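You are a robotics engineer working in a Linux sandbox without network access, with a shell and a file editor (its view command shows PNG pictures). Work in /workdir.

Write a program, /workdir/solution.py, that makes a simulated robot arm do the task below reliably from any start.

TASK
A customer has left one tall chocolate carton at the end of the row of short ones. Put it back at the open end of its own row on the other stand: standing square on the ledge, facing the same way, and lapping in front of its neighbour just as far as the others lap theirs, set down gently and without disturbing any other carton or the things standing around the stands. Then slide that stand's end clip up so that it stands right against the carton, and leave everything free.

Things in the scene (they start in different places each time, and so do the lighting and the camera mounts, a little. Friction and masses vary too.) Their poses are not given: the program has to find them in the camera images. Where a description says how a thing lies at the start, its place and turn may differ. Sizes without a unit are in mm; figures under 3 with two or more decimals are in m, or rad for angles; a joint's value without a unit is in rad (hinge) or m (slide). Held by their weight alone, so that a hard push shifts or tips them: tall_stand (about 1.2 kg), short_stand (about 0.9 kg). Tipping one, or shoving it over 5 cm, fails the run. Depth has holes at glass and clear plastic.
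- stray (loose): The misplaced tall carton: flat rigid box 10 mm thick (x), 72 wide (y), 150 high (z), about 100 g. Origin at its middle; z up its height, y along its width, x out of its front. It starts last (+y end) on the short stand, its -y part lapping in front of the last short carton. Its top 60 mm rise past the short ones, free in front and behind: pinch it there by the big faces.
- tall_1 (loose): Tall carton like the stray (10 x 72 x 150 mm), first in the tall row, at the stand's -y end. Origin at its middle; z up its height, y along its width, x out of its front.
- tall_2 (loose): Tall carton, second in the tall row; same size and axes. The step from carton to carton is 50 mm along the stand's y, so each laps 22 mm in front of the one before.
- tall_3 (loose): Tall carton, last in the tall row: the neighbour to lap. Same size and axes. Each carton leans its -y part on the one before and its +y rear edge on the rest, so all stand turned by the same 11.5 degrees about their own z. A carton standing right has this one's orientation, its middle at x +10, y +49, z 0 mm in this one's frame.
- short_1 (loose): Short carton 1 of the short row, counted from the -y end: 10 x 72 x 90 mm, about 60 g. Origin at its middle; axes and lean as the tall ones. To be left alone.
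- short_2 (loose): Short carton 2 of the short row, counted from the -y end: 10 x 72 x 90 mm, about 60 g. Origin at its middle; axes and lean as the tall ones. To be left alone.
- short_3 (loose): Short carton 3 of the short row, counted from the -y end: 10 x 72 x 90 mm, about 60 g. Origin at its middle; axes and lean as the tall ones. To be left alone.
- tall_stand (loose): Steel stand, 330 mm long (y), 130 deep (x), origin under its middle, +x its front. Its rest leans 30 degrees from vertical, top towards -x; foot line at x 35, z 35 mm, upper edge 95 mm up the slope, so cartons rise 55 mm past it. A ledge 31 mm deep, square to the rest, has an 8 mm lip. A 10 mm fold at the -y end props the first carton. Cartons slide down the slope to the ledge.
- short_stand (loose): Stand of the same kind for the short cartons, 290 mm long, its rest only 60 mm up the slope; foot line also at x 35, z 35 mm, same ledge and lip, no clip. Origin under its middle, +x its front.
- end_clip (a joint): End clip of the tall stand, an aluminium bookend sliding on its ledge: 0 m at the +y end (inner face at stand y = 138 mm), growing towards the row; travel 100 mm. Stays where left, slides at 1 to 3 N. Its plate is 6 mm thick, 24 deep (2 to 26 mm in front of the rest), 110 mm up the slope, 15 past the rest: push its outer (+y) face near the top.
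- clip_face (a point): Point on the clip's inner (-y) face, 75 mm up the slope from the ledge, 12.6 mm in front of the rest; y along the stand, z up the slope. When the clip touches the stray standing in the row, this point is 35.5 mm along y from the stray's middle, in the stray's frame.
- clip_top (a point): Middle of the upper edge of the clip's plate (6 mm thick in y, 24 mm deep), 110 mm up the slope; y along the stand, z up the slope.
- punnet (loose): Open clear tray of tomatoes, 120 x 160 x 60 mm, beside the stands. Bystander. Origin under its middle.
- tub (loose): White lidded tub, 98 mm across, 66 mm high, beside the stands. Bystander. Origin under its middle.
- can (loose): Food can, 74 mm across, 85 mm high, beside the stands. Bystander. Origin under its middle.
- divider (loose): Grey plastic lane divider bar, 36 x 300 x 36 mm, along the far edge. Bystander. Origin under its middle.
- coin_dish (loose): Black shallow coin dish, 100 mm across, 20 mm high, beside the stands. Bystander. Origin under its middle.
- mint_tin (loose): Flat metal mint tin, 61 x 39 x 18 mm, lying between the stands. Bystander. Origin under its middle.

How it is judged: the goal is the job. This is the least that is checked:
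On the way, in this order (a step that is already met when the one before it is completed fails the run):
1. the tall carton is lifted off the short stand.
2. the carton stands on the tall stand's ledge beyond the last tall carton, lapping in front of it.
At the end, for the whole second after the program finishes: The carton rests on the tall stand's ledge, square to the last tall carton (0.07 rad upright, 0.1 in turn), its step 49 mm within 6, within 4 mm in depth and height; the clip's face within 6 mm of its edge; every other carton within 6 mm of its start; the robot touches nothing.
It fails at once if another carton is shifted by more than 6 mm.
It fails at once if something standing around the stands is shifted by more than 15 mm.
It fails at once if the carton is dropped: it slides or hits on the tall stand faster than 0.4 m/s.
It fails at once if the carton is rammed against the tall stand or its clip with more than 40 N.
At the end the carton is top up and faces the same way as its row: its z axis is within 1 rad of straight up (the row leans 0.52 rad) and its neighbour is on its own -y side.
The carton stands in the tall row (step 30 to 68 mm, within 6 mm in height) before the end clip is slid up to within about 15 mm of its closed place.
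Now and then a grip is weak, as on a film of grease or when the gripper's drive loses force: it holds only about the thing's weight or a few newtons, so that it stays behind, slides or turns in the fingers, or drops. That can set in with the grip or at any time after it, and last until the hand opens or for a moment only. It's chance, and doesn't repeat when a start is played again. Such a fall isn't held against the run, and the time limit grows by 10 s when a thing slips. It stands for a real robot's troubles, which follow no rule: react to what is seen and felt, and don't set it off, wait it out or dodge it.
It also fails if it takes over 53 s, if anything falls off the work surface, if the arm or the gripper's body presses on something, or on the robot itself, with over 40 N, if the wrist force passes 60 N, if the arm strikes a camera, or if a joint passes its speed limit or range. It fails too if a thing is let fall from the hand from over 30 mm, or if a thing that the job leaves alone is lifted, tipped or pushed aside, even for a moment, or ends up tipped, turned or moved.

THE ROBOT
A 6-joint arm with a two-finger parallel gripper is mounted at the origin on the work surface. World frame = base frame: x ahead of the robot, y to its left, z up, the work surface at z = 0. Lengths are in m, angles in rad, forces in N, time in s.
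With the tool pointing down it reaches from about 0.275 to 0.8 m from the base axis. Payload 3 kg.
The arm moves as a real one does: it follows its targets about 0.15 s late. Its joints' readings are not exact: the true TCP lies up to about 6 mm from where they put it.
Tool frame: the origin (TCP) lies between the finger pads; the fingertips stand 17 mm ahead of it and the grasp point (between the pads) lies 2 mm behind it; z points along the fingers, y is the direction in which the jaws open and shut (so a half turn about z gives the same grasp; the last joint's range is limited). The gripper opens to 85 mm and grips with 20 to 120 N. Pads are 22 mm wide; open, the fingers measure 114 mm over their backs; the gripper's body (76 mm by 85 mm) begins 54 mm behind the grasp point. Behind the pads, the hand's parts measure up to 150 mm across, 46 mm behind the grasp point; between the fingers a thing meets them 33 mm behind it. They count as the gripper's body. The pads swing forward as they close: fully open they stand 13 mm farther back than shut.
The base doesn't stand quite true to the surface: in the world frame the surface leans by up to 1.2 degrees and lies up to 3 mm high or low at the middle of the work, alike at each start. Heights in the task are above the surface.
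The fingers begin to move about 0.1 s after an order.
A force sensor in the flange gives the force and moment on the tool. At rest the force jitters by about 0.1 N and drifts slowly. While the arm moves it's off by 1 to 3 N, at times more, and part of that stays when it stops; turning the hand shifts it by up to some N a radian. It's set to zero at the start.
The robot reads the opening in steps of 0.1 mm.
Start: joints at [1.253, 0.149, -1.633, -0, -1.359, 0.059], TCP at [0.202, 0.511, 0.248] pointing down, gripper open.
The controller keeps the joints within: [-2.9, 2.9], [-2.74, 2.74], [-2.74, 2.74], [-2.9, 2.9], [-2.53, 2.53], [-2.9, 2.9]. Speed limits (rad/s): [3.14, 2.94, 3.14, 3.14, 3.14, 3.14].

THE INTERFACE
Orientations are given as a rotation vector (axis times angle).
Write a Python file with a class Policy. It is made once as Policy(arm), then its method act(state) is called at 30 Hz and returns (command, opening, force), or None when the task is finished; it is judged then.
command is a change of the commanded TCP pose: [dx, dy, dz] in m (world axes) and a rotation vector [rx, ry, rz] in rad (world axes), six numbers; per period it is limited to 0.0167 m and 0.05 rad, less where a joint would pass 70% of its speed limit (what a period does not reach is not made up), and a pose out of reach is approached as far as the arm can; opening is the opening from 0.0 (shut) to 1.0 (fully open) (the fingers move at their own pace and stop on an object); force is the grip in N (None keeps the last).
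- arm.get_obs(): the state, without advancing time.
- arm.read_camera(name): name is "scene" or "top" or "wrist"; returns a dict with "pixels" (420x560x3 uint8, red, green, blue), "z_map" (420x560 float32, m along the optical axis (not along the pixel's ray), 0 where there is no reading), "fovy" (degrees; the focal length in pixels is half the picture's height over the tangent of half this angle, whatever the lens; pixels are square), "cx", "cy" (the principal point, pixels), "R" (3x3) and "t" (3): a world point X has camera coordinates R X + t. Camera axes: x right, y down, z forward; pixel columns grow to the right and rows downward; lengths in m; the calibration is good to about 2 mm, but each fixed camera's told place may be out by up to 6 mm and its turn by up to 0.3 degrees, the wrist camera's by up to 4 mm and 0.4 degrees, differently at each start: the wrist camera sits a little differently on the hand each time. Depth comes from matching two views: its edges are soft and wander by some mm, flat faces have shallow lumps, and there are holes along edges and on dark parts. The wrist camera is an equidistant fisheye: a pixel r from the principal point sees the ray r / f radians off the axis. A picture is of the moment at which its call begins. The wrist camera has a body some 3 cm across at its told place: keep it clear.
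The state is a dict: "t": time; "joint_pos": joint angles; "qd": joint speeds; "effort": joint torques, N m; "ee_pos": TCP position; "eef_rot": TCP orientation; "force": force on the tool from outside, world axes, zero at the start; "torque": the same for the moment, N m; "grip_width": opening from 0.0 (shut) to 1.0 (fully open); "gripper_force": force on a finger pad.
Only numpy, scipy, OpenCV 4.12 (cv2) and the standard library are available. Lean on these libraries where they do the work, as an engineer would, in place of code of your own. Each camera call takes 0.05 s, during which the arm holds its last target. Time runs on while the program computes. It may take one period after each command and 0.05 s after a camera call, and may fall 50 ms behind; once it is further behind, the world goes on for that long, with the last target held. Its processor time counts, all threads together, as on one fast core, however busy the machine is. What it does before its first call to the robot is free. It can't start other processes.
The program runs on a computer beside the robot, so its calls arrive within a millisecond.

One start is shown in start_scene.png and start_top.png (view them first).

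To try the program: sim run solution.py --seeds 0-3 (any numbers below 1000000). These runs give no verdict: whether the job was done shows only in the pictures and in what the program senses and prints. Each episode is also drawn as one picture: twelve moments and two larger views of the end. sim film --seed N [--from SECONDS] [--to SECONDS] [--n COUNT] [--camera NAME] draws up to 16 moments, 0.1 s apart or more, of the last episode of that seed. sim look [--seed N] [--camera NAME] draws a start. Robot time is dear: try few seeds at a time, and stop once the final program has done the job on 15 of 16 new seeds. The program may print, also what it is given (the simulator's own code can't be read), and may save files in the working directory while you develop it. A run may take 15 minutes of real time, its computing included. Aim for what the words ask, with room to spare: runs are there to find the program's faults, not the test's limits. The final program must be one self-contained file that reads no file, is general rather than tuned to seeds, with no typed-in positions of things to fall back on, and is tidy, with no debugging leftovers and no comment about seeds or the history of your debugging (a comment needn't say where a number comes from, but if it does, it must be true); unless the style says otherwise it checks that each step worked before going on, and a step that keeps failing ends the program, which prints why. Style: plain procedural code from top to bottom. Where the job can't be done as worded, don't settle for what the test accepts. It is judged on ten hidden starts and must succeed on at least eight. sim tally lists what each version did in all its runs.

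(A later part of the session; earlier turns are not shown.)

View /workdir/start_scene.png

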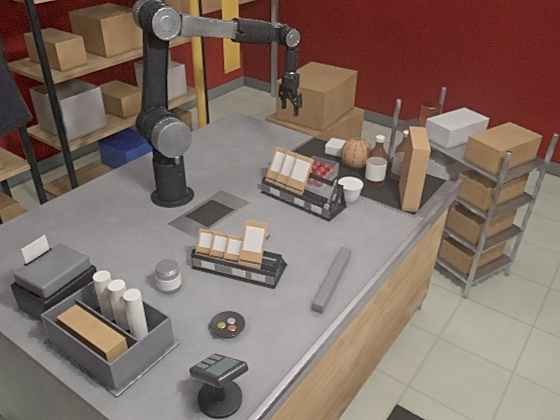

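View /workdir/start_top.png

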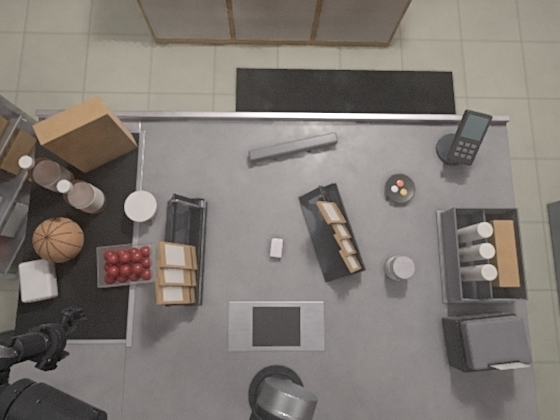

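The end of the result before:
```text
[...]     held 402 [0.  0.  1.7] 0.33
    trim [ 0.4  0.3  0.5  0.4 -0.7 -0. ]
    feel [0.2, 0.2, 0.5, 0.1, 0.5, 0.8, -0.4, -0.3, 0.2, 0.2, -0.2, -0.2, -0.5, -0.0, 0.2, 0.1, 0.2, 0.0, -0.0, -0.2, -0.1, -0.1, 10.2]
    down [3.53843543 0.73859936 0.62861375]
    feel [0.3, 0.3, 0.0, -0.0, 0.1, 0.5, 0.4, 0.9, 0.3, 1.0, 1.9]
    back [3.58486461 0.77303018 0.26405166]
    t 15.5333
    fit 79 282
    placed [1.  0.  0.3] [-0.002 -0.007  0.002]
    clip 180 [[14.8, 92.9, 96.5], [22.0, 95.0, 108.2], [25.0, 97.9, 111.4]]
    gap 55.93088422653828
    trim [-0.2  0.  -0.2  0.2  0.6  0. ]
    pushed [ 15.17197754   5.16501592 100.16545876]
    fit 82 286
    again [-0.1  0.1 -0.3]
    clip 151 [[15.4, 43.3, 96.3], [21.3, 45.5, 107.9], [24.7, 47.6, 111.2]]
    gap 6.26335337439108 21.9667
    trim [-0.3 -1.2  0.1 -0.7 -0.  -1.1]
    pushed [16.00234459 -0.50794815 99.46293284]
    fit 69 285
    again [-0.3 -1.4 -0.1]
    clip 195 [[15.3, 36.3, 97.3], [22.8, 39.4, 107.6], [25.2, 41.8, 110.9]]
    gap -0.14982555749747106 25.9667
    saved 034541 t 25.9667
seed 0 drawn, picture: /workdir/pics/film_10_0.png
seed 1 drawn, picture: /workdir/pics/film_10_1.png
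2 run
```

View /workdir/pics/film_10_0.png

```bash
cd /workdir; cat > show.py <<'E'
import pickle,sys,cv2,numpy as np
S,L=pickle.load(open(f'data/r{sys.argv[1]}.pkl','rb'))
idx=[int(a) for a in sys.argv[2:]] or range(1,len(S))
im=[]
for i in idx:
    a=np.ascontiguousarray(S[i][1]['pixels'][...,::-1]);cv2.putText(a,'%d t=%.1f'%(i,S[i][2]['t']),(5,20),0,.7,(0,255,255),2);im.append(a)
while len(im)%4: im.append(im[0]*0)
cv2.imwrite('m.png',np.vstack([np.hstack(im[i:i+4]) for i in range(0,len(im),4)]))
E
cat > trace.py <<'E'
import pickle,sys,numpy as np
from scipy.spatial.transform import Rotation as Ro
np.set_printoptions(suppress=True,linewidth=200)
S,L=pickle.load(open(f'data/r{sys.argv[1]}.pkl','rb'))
a,b=float(sys.argv[2]),float(sys.argv[3]);k=int(sys.argv[4]) if len(sys.argv)>4 else 1
M=[x for x in L if a<=x[0]['t']<=b];s0=M[0][0];R=Ro.from_rotvec(s0['eef_rot']);c=np.zeros(3)
for i,(s,r) in enumerate(M):
    if r is not None: c=c+r[0][:3]
    if i%k==0: print('%.2f'%s['t'],(R.inv().apply(c)*1e3).round(1),(R.inv().apply(s['ee_pos']-s0['ee_pos'])*1e3).round(1),R.inv().apply(s['force']-s0['force']).round(1),R.inv().apply(s['torque']-s0['torque']).round(2),'w%.1f f%.1f'%(s['grip_width']*85,s['gripper_force']))
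E
python3 show.py 011817; python3 trace.py 011817 7.1 9 2; python3 trace.py 011817 11.9 15
```

View /workdir/m.png

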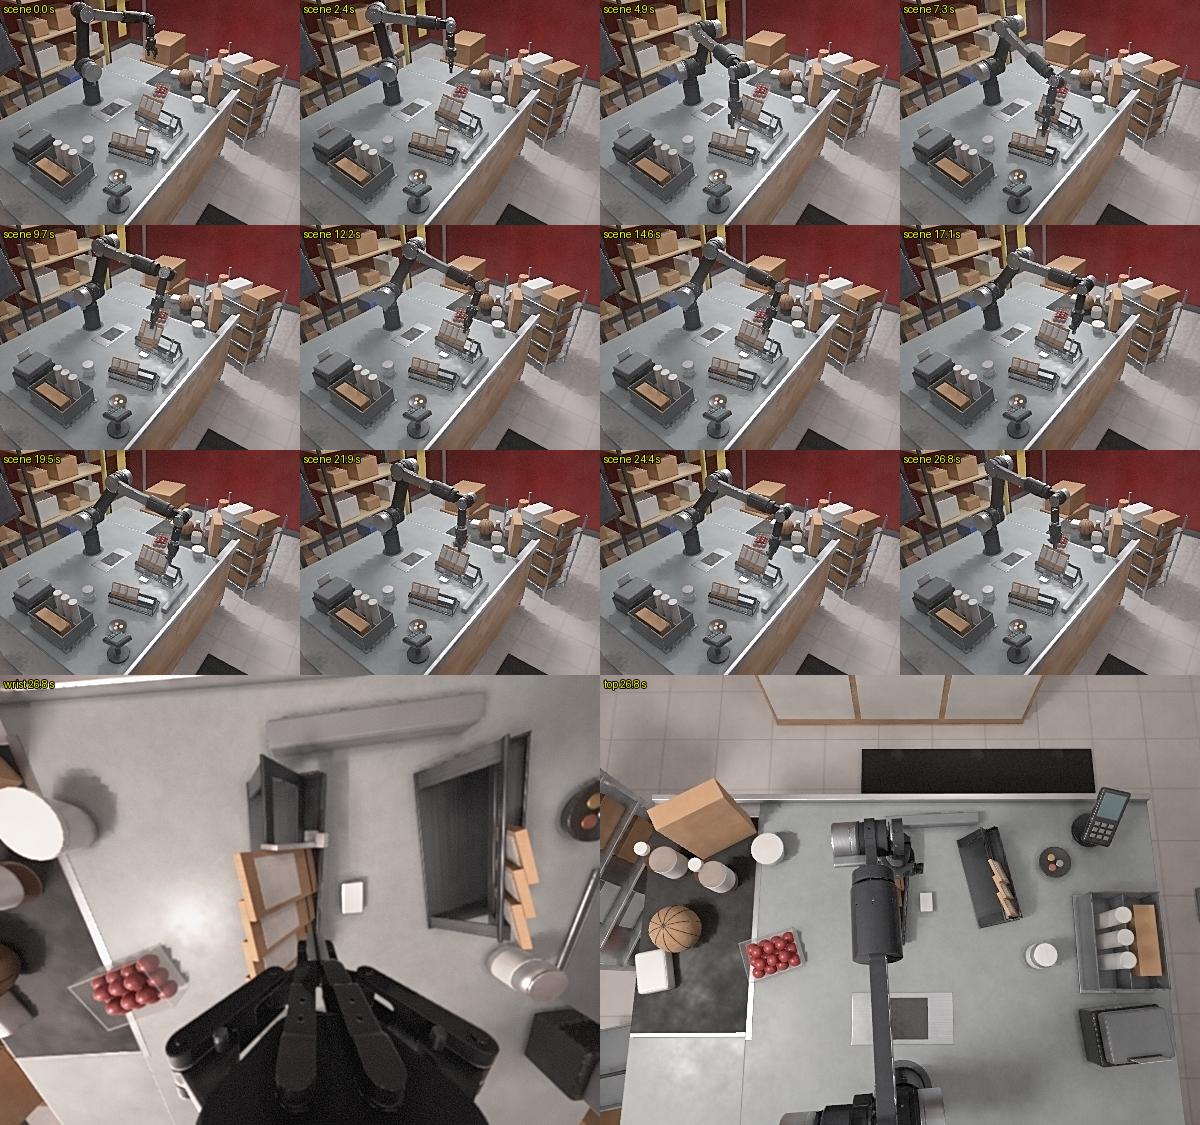

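```text
7.10 [0. 0. 0.] [0. 0. 0.] [0. 0. 0.] [0. 0. 0.] w30.6 f0.0
7.17 [0. 0. 0.] [ 0.  0. -0.] [-0.   0.3 -0.1] [ 0. -0. -0.] w30.6 f0.0
7.28 [0. 0. 0.] [ 0.  0. -0.] [ 0.3  0.2 -0.2] [-0.  0.  0.] w30.6 f0.0
7.35 [0. 0. 0.] [ 0.   0.1 -0. ] [ 0.4  0.1 -0.3] [-0. -0.  0.] w30.6 f0.0
7.42 [0. 0. 0.] [-0.1 -0.1  0.1] [-0.3  0.2  0.6] [-0.02 -0.01 -0.  ] w22.2 f0.0
7.48 [0. 0. 0.] [-0.3 -0.4  0.4] [0.7 0.8 0.7] [-0.01  0.    0.01] w12.4 f0.0
7.55 [0. 0. 0.] [-0.3 -0.5  0.4] [ 0.8  1.3 -3.2] [-0.21  0.04 -0.  ] w9.2 f48.9
7.62 [0. 0. 0.] [-0.4 -0.4  0.4] [ 1.   1.3 -4.1] [-0.2   0.05  0.01] w9.2 f49.0
7.68 [0. 0. 0.] [-0.4 -0.5  0.4] [ 1.   1.3 -3.9] [-0.2   0.05  0.01] w9.2 f49.0
7.75 [0. 0. 0.] [-0.4 -0.5  0.4] [ 1.1  1.  -3.7] [-0.21  0.05 -0.  ] w9.2 f49.0
7.82 [0. 0. 0.] [-0.3 -0.4  0.4] [ 1.3  1.  -4. ] [-0.2   0.06  0.01] w9.2 f49.0
7.88 [0. 0. 0.] [-0.3 -0.5  0.4] [ 0.9  1.7 -3.7] [-0.2   0.06 -0.  ] w9.2 f49.0
7.95 [ 0.   0.  -0.5] [-0.4 -0.4  0.4] [ 1.4  1.2 -3.8] [-0.2   0.06  0.01] w9.2 f49.0
8.07 [ 0.   0.4 -3.7] [-0.3 -0.4  0.4] [ 1.1  1.3 -3.9] [-0.2   0.06  0.  ] w9.2 f49.0
8.13 [ 0.   0.9 -8.6] [-0.4 -0.5  0.4] [ 1.5  1.2 -3.4] [-0.21  0.06 -0.01] w9.2 f49.0
8.20 [  0.    1.4 -14. ] [-0.4 -0.4  0.4] [ 1.4  1.4 -3.7] [-0.2   0.06  0.01] w9.2 f49.0
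8.27 [  0.    1.8 -18.3] [-1.1 -0.5  0.2] [1.2 0.3 2.2] [-0.03  0.15 -0.  ] w9.2 f48.6
8.33 [  0.   2. -20.] [-4.1  0.2 -2.1] [-0.2  2.3  1.8] [0.05 0.02 0.01] w9.2 f48.6
8.40 [ -0.3   3.5 -22.9] [-6.   1.3 -6.4] [-0.7  0.8  1.2] [ 0.06 -0.02  0.01] w9.2 f48.6
8.47 [ -1.3   7.7 -30.7] [ -5.4   1.9 -11.2] [0.  0.7 1.9] [0.06 0.04 0.02] w9.2 f48.6
8.53 [ -2.8  14.  -42.4] [ -4.2   3.  -16.3] [ 1.2 -0.7  1.8] [0.1  0.08 0.01] w9.2 f48.6
8.60 [ -4.7  21.7 -56.9] [ -3.9   5.6 -23.1] [0.5 0.9 3.2] [0.07 0.05 0.01] w9.2 f48.6
8.67 [ -6.7  30.3 -73. ] [ -4.4  10.2 -33.1] [ 0.  -0.2  3.5] [0.13 0.04 0.01] w9.2 f48.6
8.73 [ -8.9  39.2 -89.7] [ -5.3  17.  -46.5] [1.9 0.6 1.6] [0.09 0.07 0.01] w9.2 f48.6
8.80 [ -10.9   47.8 -105.9] [ -6.8  25.3 -61.9] [1.3 0.2 2. ] [0.07 0.05 0.01] w9.2 f48.6
8.87 [ -12.8   55.5 -120.4] [ -8.6  34.1 -78.3] [-0.2 -0.5  2.5] [0.07 0.04 0.01] w9.2 f48.6
8.93 [ -14.3   61.7 -132.1] [-10.5  43.  -94.8] [-1.8  0.1  1.1] [0.06 0.   0.  ] w9.2 f48.6
9.00 [ -15.3   65.9 -139.9] [ -12.4   51.3 -110.4] [-0.8  1.7  0.7] [0.03 0.   0.  ] w9.2 f48.6
11.92 [-0.   0.   0.4] [0. 0. 0.] [0. 0. 0.] [0. 0. 0.] w9.2 f48.6
11.95 [-0.   0.   0.4] [ 0.1 -0.5  1.1] [ 0.1 -0.1  1. ] [-0.01  0.01 -0.01] w9.2 f48.6
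11.98 [-0.   0.   0.4] [ 0.1 -1.   2.3] [-1.   0.2  0.8] [-0.01 -0.04 -0.02] w9.2 f48.6
12.02 [-0.   0.   0.4] [ 0.  -1.5  3.3] [-1.4  0.2  1.9] [-0.03 -0.05 -0.02] w9.2 f48.6
12.05 [-0.   0.   0.4] [-0.1 -1.8  4.1] [-1.6 -0.7  1.3] [ 0.   -0.04 -0.01] w9.2 f48.6
12.08 [-0.   0.   0.4] [-0.2 -2.   4.6] [-1.2 -0.2  0.5] [ 0.   -0.04 -0.02] w9.2 f48.6
12.12 [-0.   0.   0.4] [-0.2 -2.1  4.9] [-0.8 -0.4  0.5] [ 0.   -0.02 -0.01] w9.2 f48.6
12.15 [-0.   0.   0.4] [-0.1 -2.1  5. ] [-0.8 -0.2  0.5] [ 0.   -0.02 -0.01] w9.2 f48.6
12.18 [-0.   0.   0.4] [-0.1 -2.1  5. ] [-1.1 -0.5  0.4] [ 0.   -0.02 -0.01] w9.2 f48.6
12.22 [-0.   0.   0.4] [-0.  -2.1  5. ] [-1.3 -0.7  0.5] [-0.   -0.03 -0.01] w9.2 f48.6
12.25 [-0.   0.   0.4] [ 0.  -2.1  5. ] [-1.  -0.5  0.3] [ 0.01 -0.03 -0.01] w9.2 f48.6
12.28 [0.  0.9 0.9] [ 0.  -2.1  5. ] [-1.2 -0.4  0.5] [ 0.   -0.03 -0.02] w9.2 f48.6
12.32 [0.  1.8 1.4] [ 0. -2.  5.] [-1.  -1.   0.3] [ 0.03 -0.04 -0.02] w9.2 f48.6
12.35 [0.1 2.7 2. ] [ 0.1 -1.7  5.2] [-1.2 -0.8 -0.1] [ 0.03 -0.04 -0.02] w9.2 f48.6
12.38 [0.1 2.7 2. ] [ 0.1 -1.2  5.4] [-1.9 -0.6  0. ] [ 0.   -0.06 -0.01] w9.2 f48.6
12.42 [0.1 2.7 2. ] [ 0.1 -0.5  5.8] [-2.  -1.2  0.9] [ 0.01 -0.06 -0.01] w9.2 f48.6
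12.45 [0.1 2.7 2. ] [0.1 0.3 6.3] [-1.5 -0.6  0.4] [ 0.01 -0.03 -0.01] w9.2 f48.6
12.48 [0.1 2.7 2. ] [0.1 1.2 6.7] [-0.2 -0.2 -0.1] [-0.01  0.01  0.01] w9.2 f48.6
12.52 [0.1 2.7 2. ] [0.  1.9 7.1] [-0.4 -0.8  0.9] [-0.01 -0.01 -0.  ] w9.2 f48.6
12.55 [0.1 2.7 2. ] [0.  2.4 7.4] [-0.8 -0.3  0.1] [-0.   -0.02 -0.01] w9.2 f48.6
12.58 [0.1 2.7 2. ] [0.1 2.8 7.6] [-0.5 -0.7  0.4] [-0.   -0.02 -0.01] w9.2 f48.6
12.62 [0.1 2.7 2.2] [0.1 3.1 7.8] [-0.8 -0.5  0.4] [-0.   -0.02 -0.01] w9.2 f48.6
12.65 [0.1 2.7 2.5] [0.1 3.3 7.9] [-0.8 -0.6  0.4] [ 0.   -0.02 -0.02] w9.2 f48.6
12.68 [0.1 2.7 2.8] [0.  3.4 7.9] [-0.9 -0.7  0.8] [ 0.01 -0.03 -0.01] w9.2 f48.6
12.72 [0.1 2.7 3. ] [0.  3.4 7.9] [-1.  -1.1  0.8] [ 0.01 -0.02 -0.  ] w9.2 f48.6
12.75 [0.1 2.7 3.3] [0.  3.5 8. ] [-1.3 -0.6  0.3] [ 0.02 -0.02 -0.01] w9.2 f48.6
12.78 [0.1 2.7 3.6] [0.  3.5 8. ] [-0.8 -0.8  0.2] [ 0.02 -0.02 -0.01] w9.2 f48.6
12.82 [0.1 2.7 3.8] [0.1 3.6 8. ] [-0.9 -0.8  0.7] [ 0.01 -0.03 -0.01] w9.2 f48.6
12.85 [0.1 2.7 4.1] [0.4 3.5 8.2] [-1.2 -0.4  0.3] [ 0.   -0.03 -0.01] w9.2 f48.6
12.88 [0.  2.7 4.4] [0.6 3.4 8.5] [-1.  -0.2 -0.1] [-0.01 -0.02 -0.01] w9.2 f48.6
12.92 [0.  2.7 4.6] [0.5 3.2 9. ] [-1.3  0.1  1. ] [-0.02 -0.02 -0.01] w9.2 f48.6
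12.95 [0.  2.7 4.9] [0.3 3.1 9.5] [-1.3  0.3  0.9] [-0.02 -0.02 -0.  ] w9.2 f48.6
12.98 [0.  2.7 5.2] [ 0.2  3.  10. ] [-1.1  0.2  0.6] [-0.02 -0.02 -0.  ] w9.2 f48.6
13.02 [0.  2.7 5. ] [ 0.1  3.  10.3] [ 0.9 -0.2 -4.3] [0.04 0.15 0.  ] w9.2 f49.3
13.05 [0.  2.7 4.7] [ 0.3  3.1 10.4] [-0.6 -1.  -5.6] [ 0.29 -0.2   0.03] w9.2 f49.4
13.08 [0.  2.7 4.3] [ 0.4  3.2 10.4] [-1.1 -1.4 -6.8] [ 0.39 -0.38  0.02] w9.2 f49.5
13.12 [0.1 2.7 3.8] [ 0.4  3.1 10.4] [-0.9 -1.4 -7.8] [ 0.37 -0.35  0.02] w9.2 f49.6
13.15 [0.1 2.7 3.5] [ 0.4  3.1 10.4] [-0.8 -1.3 -7.9] [ 0.36 -0.35  0.02] w9.2 f49.6
13.18 [0.1 2.7 3.4] [ 0.4  3.1 10.4] [-1.  -1.6 -7.9] [ 0.37 -0.35  0.02] w9.2 f49.6
13.22 [0.1 2.7 3.4] [ 0.4  3.1 10.4] [-1.1 -1.4 -7.9] [ 0.36 -0.34  0.02] w9.2 f49.6
13.25 [0.1 2.7 3.4] [ 0.4  3.1 10.4] [-1.1 -1.3 -8. ] [ 0.36 -0.35  0.02] w9.2 f49.6
13.28 [0.1 2.7 3.4] [ 0.4  3.1 10.4] [-1.2 -1.1 -7.9] [ 0.36 -0.35  0.02] w9.2 f49.6
13.32 [0.1 2.7 3.4] [ 0.4  3.1 10.4] [-0.8 -1.1 -7.7] [ 0.36 -0.36  0.02] w9.2 f49.6
13.35 [0.1 2.7 3.4] [ 0.4  3.1 10.4] [-1.  -1.3 -8. ] [ 0.36 -0.35  0.02] w9.2 f49.6
13.38 [0.1 2.7 3.4] [ 0.4  3.1 10.4] [-0.9 -1.6 -7.7] [ 0.36 -0.35  0.02] w9.2 f49.6
13.42 [0.1 2.5 3.4] [ 0.4  3.1 10.4] [-1.1 -1.4 -7.9] [ 0.36 -0.36  0.02] w9.2 f49.6
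13.45 [0.1 2.3 3.4] [ 0.4  3.1 10.4] [-1.3 -1.4 -8. ] [ 0.36 -0.35  0.02] w9.2 f49.6
13.48 [0.1 2.1 3.4] [ 0.4  3.1 10.4] [-1.1 -1.7 -7.9] [ 0.36 -0.35  0.02] w9.2 f49.6
13.52 [0.1 1.9 3.4] [ 0.4  3.1 10.4] [-1.  -1.4 -8.2] [ 0.36 -0.35  0.02] w9.2 f49.6
13.55 [0.1 1.7 3.4] [ 0.4  3.1 10.4] [-1.1 -1.4 -7.8] [ 0.36 -0.36  0.01] w9.2 f49.6
13.58 [0.1 1.5 3.4] [ 0.4  3.1 10.4] [-1.  -1.5 -8.1] [ 0.36 -0.35  0.02] w9.2 f49.6
13.62 [0.1 1.3 3.4] [ 0.4  3.1 10.4] [-1.1 -1.4 -7.8] [ 0.34 -0.36  0.  ] w9.2 f49.7
13.65 [0.1 1.1 3.4] [ 0.4  3.1 10.4] [-1.1 -1.5 -7.7] [ 0.33 -0.36 -0.  ] w9.2 f49.7
13.68 [0.1 0.9 3.4] [ 0.4  3.1 10.4] [-0.9 -1.4 -7.8] [ 0.33 -0.36 -0.01] w9.2 f49.7
13.72 [0.1 0.7 3.4] [ 0.4  3.1 10.4] [-1.2 -1.2 -7.6] [ 0.3  -0.35 -0.  ] w9.2 f49.7
13.75 [0.1 0.5 3.4] [ 0.4  3.1 10.4] [-1.2 -1.1 -7.7] [ 0.28 -0.34 -0.01] w9.2 f49.7
13.78 [0.1 0.3 3.4] [ 0.4  3.1 10.4] [-0.9 -1.4 -7.9] [ 0.27 -0.34 -0.01] w9.2 f49.7
13.82 [0.1 0.1 3.4] [ 0.4  3.1 10.4] [-0.7 -0.9 -7.6] [ 0.26 -0.34 -0.  ] w9.2 f49.7
13.85 [ 0.1 -0.1  3.4] [ 0.4  3.1 10.4] [-0.9 -1.1 -7.7] [ 0.25 -0.34 -0.01] w9.2 f49.7
13.88 [ 0.1 -0.3  3.4] [ 0.4  3.1 10.4] [-0.8 -1.2 -7.5] [ 0.25 -0.34 -0.02] w9.2 f49.7
13.92 [ 0.1 -0.5  3.4] [ 0.4  3.1 10.4] [-1.3 -1.1 -7.7] [ 0.24 -0.34 -0.02] w9.2 f49.7
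13.95 [ 0.1 -0.7  3.4] [ 0.4  3.1 10.4] [-1.5 -1.2 -7.9] [ 0.23 -0.34 -0.03] w9.2 f49.7
13.98 [ 0.1 -0.9  3.4] [ 0.4  3.1 10.4] [-1.2 -0.9 -8.1] [ 0.21 -0.34 -0.02] w9.2 f49.7
14.02 [ 0.1 -1.1  3.4] [ 0.4  3.2 10.4] [-1.2 -0.9 -8. ] [ 0.21 -0.33 -0.02] w9.2 f49.7
14.05 [ 0.1 -1.3  3.4] [ 0.4  3.1 10.4] [-1.3 -1.2 -9.4] [ 0.19 -0.32 -0.03] w9.2 f49.9
14.08 [ 0.1 -1.5  3.4] [ 0.4  3.1 10.5] [ -0.9  -0.1 -12.6] [-0.1  -0.29 -0.05] w9.2 f50.4
14.12 [ 0.1 -1.5  3.4] [ 0.4  3.  10.6] [ -0.7   1.6 -14.1] [-0.44 -0.31 -0.04] w9.2 f50.6
14.15 [ 0.1 -1.3  3.4] [ 0.4  3.  10.7] [ -0.8   0.9 -17.1] [-0.53 -0.28 -0.05] w9.2 f51.0
14.18 [ 0.1 -1.   3.4] [ 0.4  3.  10.7] [ -0.6   1.9 -16.9] [-0.64 -0.28 -0.04] w9.2 f50.9
14.22 [ 0.1 -0.8  3.4] [ 0.4  3.  10.7] [ -1.    1.9 -16.7] [-0.64 -0.29 -0.06] w9.2 f50.9
14.25 [ 0.1 -0.6  3.4] [ 0.4  3.  10.7] [ -1.    1.8 -16.9] [-0.63 -0.28 -0.06] w9.2 f50.9
14.28 [ 0.1 -0.5  3.4] [ 0.4  3.  10.7] [ -1.    1.6 -16.6] [-0.64 -0.29 -0.06] w9.2 f50.9
14.32 [ 0.1 -0.5  3.4] [ 0.4  3.  10.7] [ -1.    1.7 -16.8] [-0.64 -0.28 -0.06] w9.2 f50.9
14.40 [ 0.1 -0.5  3.4] [ 0.4  3.  10.7] [ -0.6   1.7 -16.4] [-0.64 -0.28 -0.06] w9.2 f50.9
14.43 [ 0.1 -0.5  3.4] [ 0.4  3.  10.7] [ -0.7   2.  -16. ] [-0.64 -0.29 -0.07] w9.2 f50.9
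14.47 [ 0.1 -0.5  3.4] [ 0.4  3.  10.7] [ -0.8   1.9 -16.6] [-0.64 -0.29 -0.06] w9.2 f50.9
14.50 [ 0.1 -0.5  3.4] [ 0.3  3.  11.1] [-1.7 -0.3  0.8] [-0.04 -0.09 -0.02] w12.8 f0.2
14.53 [ 0.1 -0.5  3.4] [ 0.3  2.8 11.1] [-1.1 -0.1 -1.7] [-0.04 -0.04 -0.01] w17.6 f0.2
14.57 [ 0.1 -0.5  3.4] [ 0.3  2.8 11.4] [-1.6  1.  -0.2] [-0.11 -0.05 -0.02] w22.5 f0.2
14.60 [ 0.1 -0.5  3.4] [ 0.2  2.7 11.5] [-1.4 -0.5 -0. ] [-0.08 -0.07 -0.02] w27.4 f0.0
14.63 [ 0.1 -0.5  3.4] [ 0.2  2.7 11.6] [-1.5  0.5  0.6] [-0.11 -0.06 -0.01] w30.3 f0.0
14.67 [ 0.1 -0.5  3.4] [ 0.2  2.6 11.7] [-1.3  0.3  0.1] [-0.1  -0.05 -0.01] w30.6 f0.0
14.70 [ 0.1 -0.5  3.4] [ 0.2  2.6 11.7] [-1.2  0.2  0.2] [-0.09 -0.06 -0.01] w30.6 f0.0
14.73 [ 0.1 -0.5  3.4] [ 0.2  2.6 11.7] [-1.2  0.1  0.3] [-0.1  -0.06 -0.02] w30.6 f0.0
14.77 [ 0.1 -0.5  3.4] [ 0.2  2.6 11.7] [-1.  -0.2  0.3] [-0.09 -0.06 -0.02] w30.6 f0.0
14.80 [ 0.1 -0.5  3.4] [ 0.2  2.6 11.7] [-1.4  0.1  0.7] [-0.1  -0.05 -0.01] w30.6 f0.0
14.83 [ 0.1 -0.5  3.4] [ 0.2  2.6 11.7] [-1.6 -0.   0.4] [-0.09 -0.05 -0.01] w30.6 f0.0
14.87 [ 0.1 -0.5  2.5] [ 0.2  2.6 11.7] [-1.4 -0.4  0.4] [-0.1  -0.05 -0.02] w30.6 f0.0
14.90 [ 0.1 -0.5  0.2] [ 0.2  2.6 11.7] [-1.5  0.4  0.6] [-0.12 -0.06 -0.02] w30.6 f0.0
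14.93 [ 0.1 -0.5 -3.4] [ 0.2  2.4 11.6] [-1.1 -0.2  0.5] [-0.09 -0.05 -0.02] w30.6 f0.0
14.97 [ 0.2 -0.5 -8. ] [ 0.2  2.  11.4] [-1.6  0.3  0.1] [-0.1  -0.05 -0.01] w30.6 f0.0
15.00 [  0.2  -0.5 -13.5] [ 0.2  1.5 11.1] [-1.4 -0.   0.5] [-0.1  -0.04 -0.02] w30.6 f0.0
```

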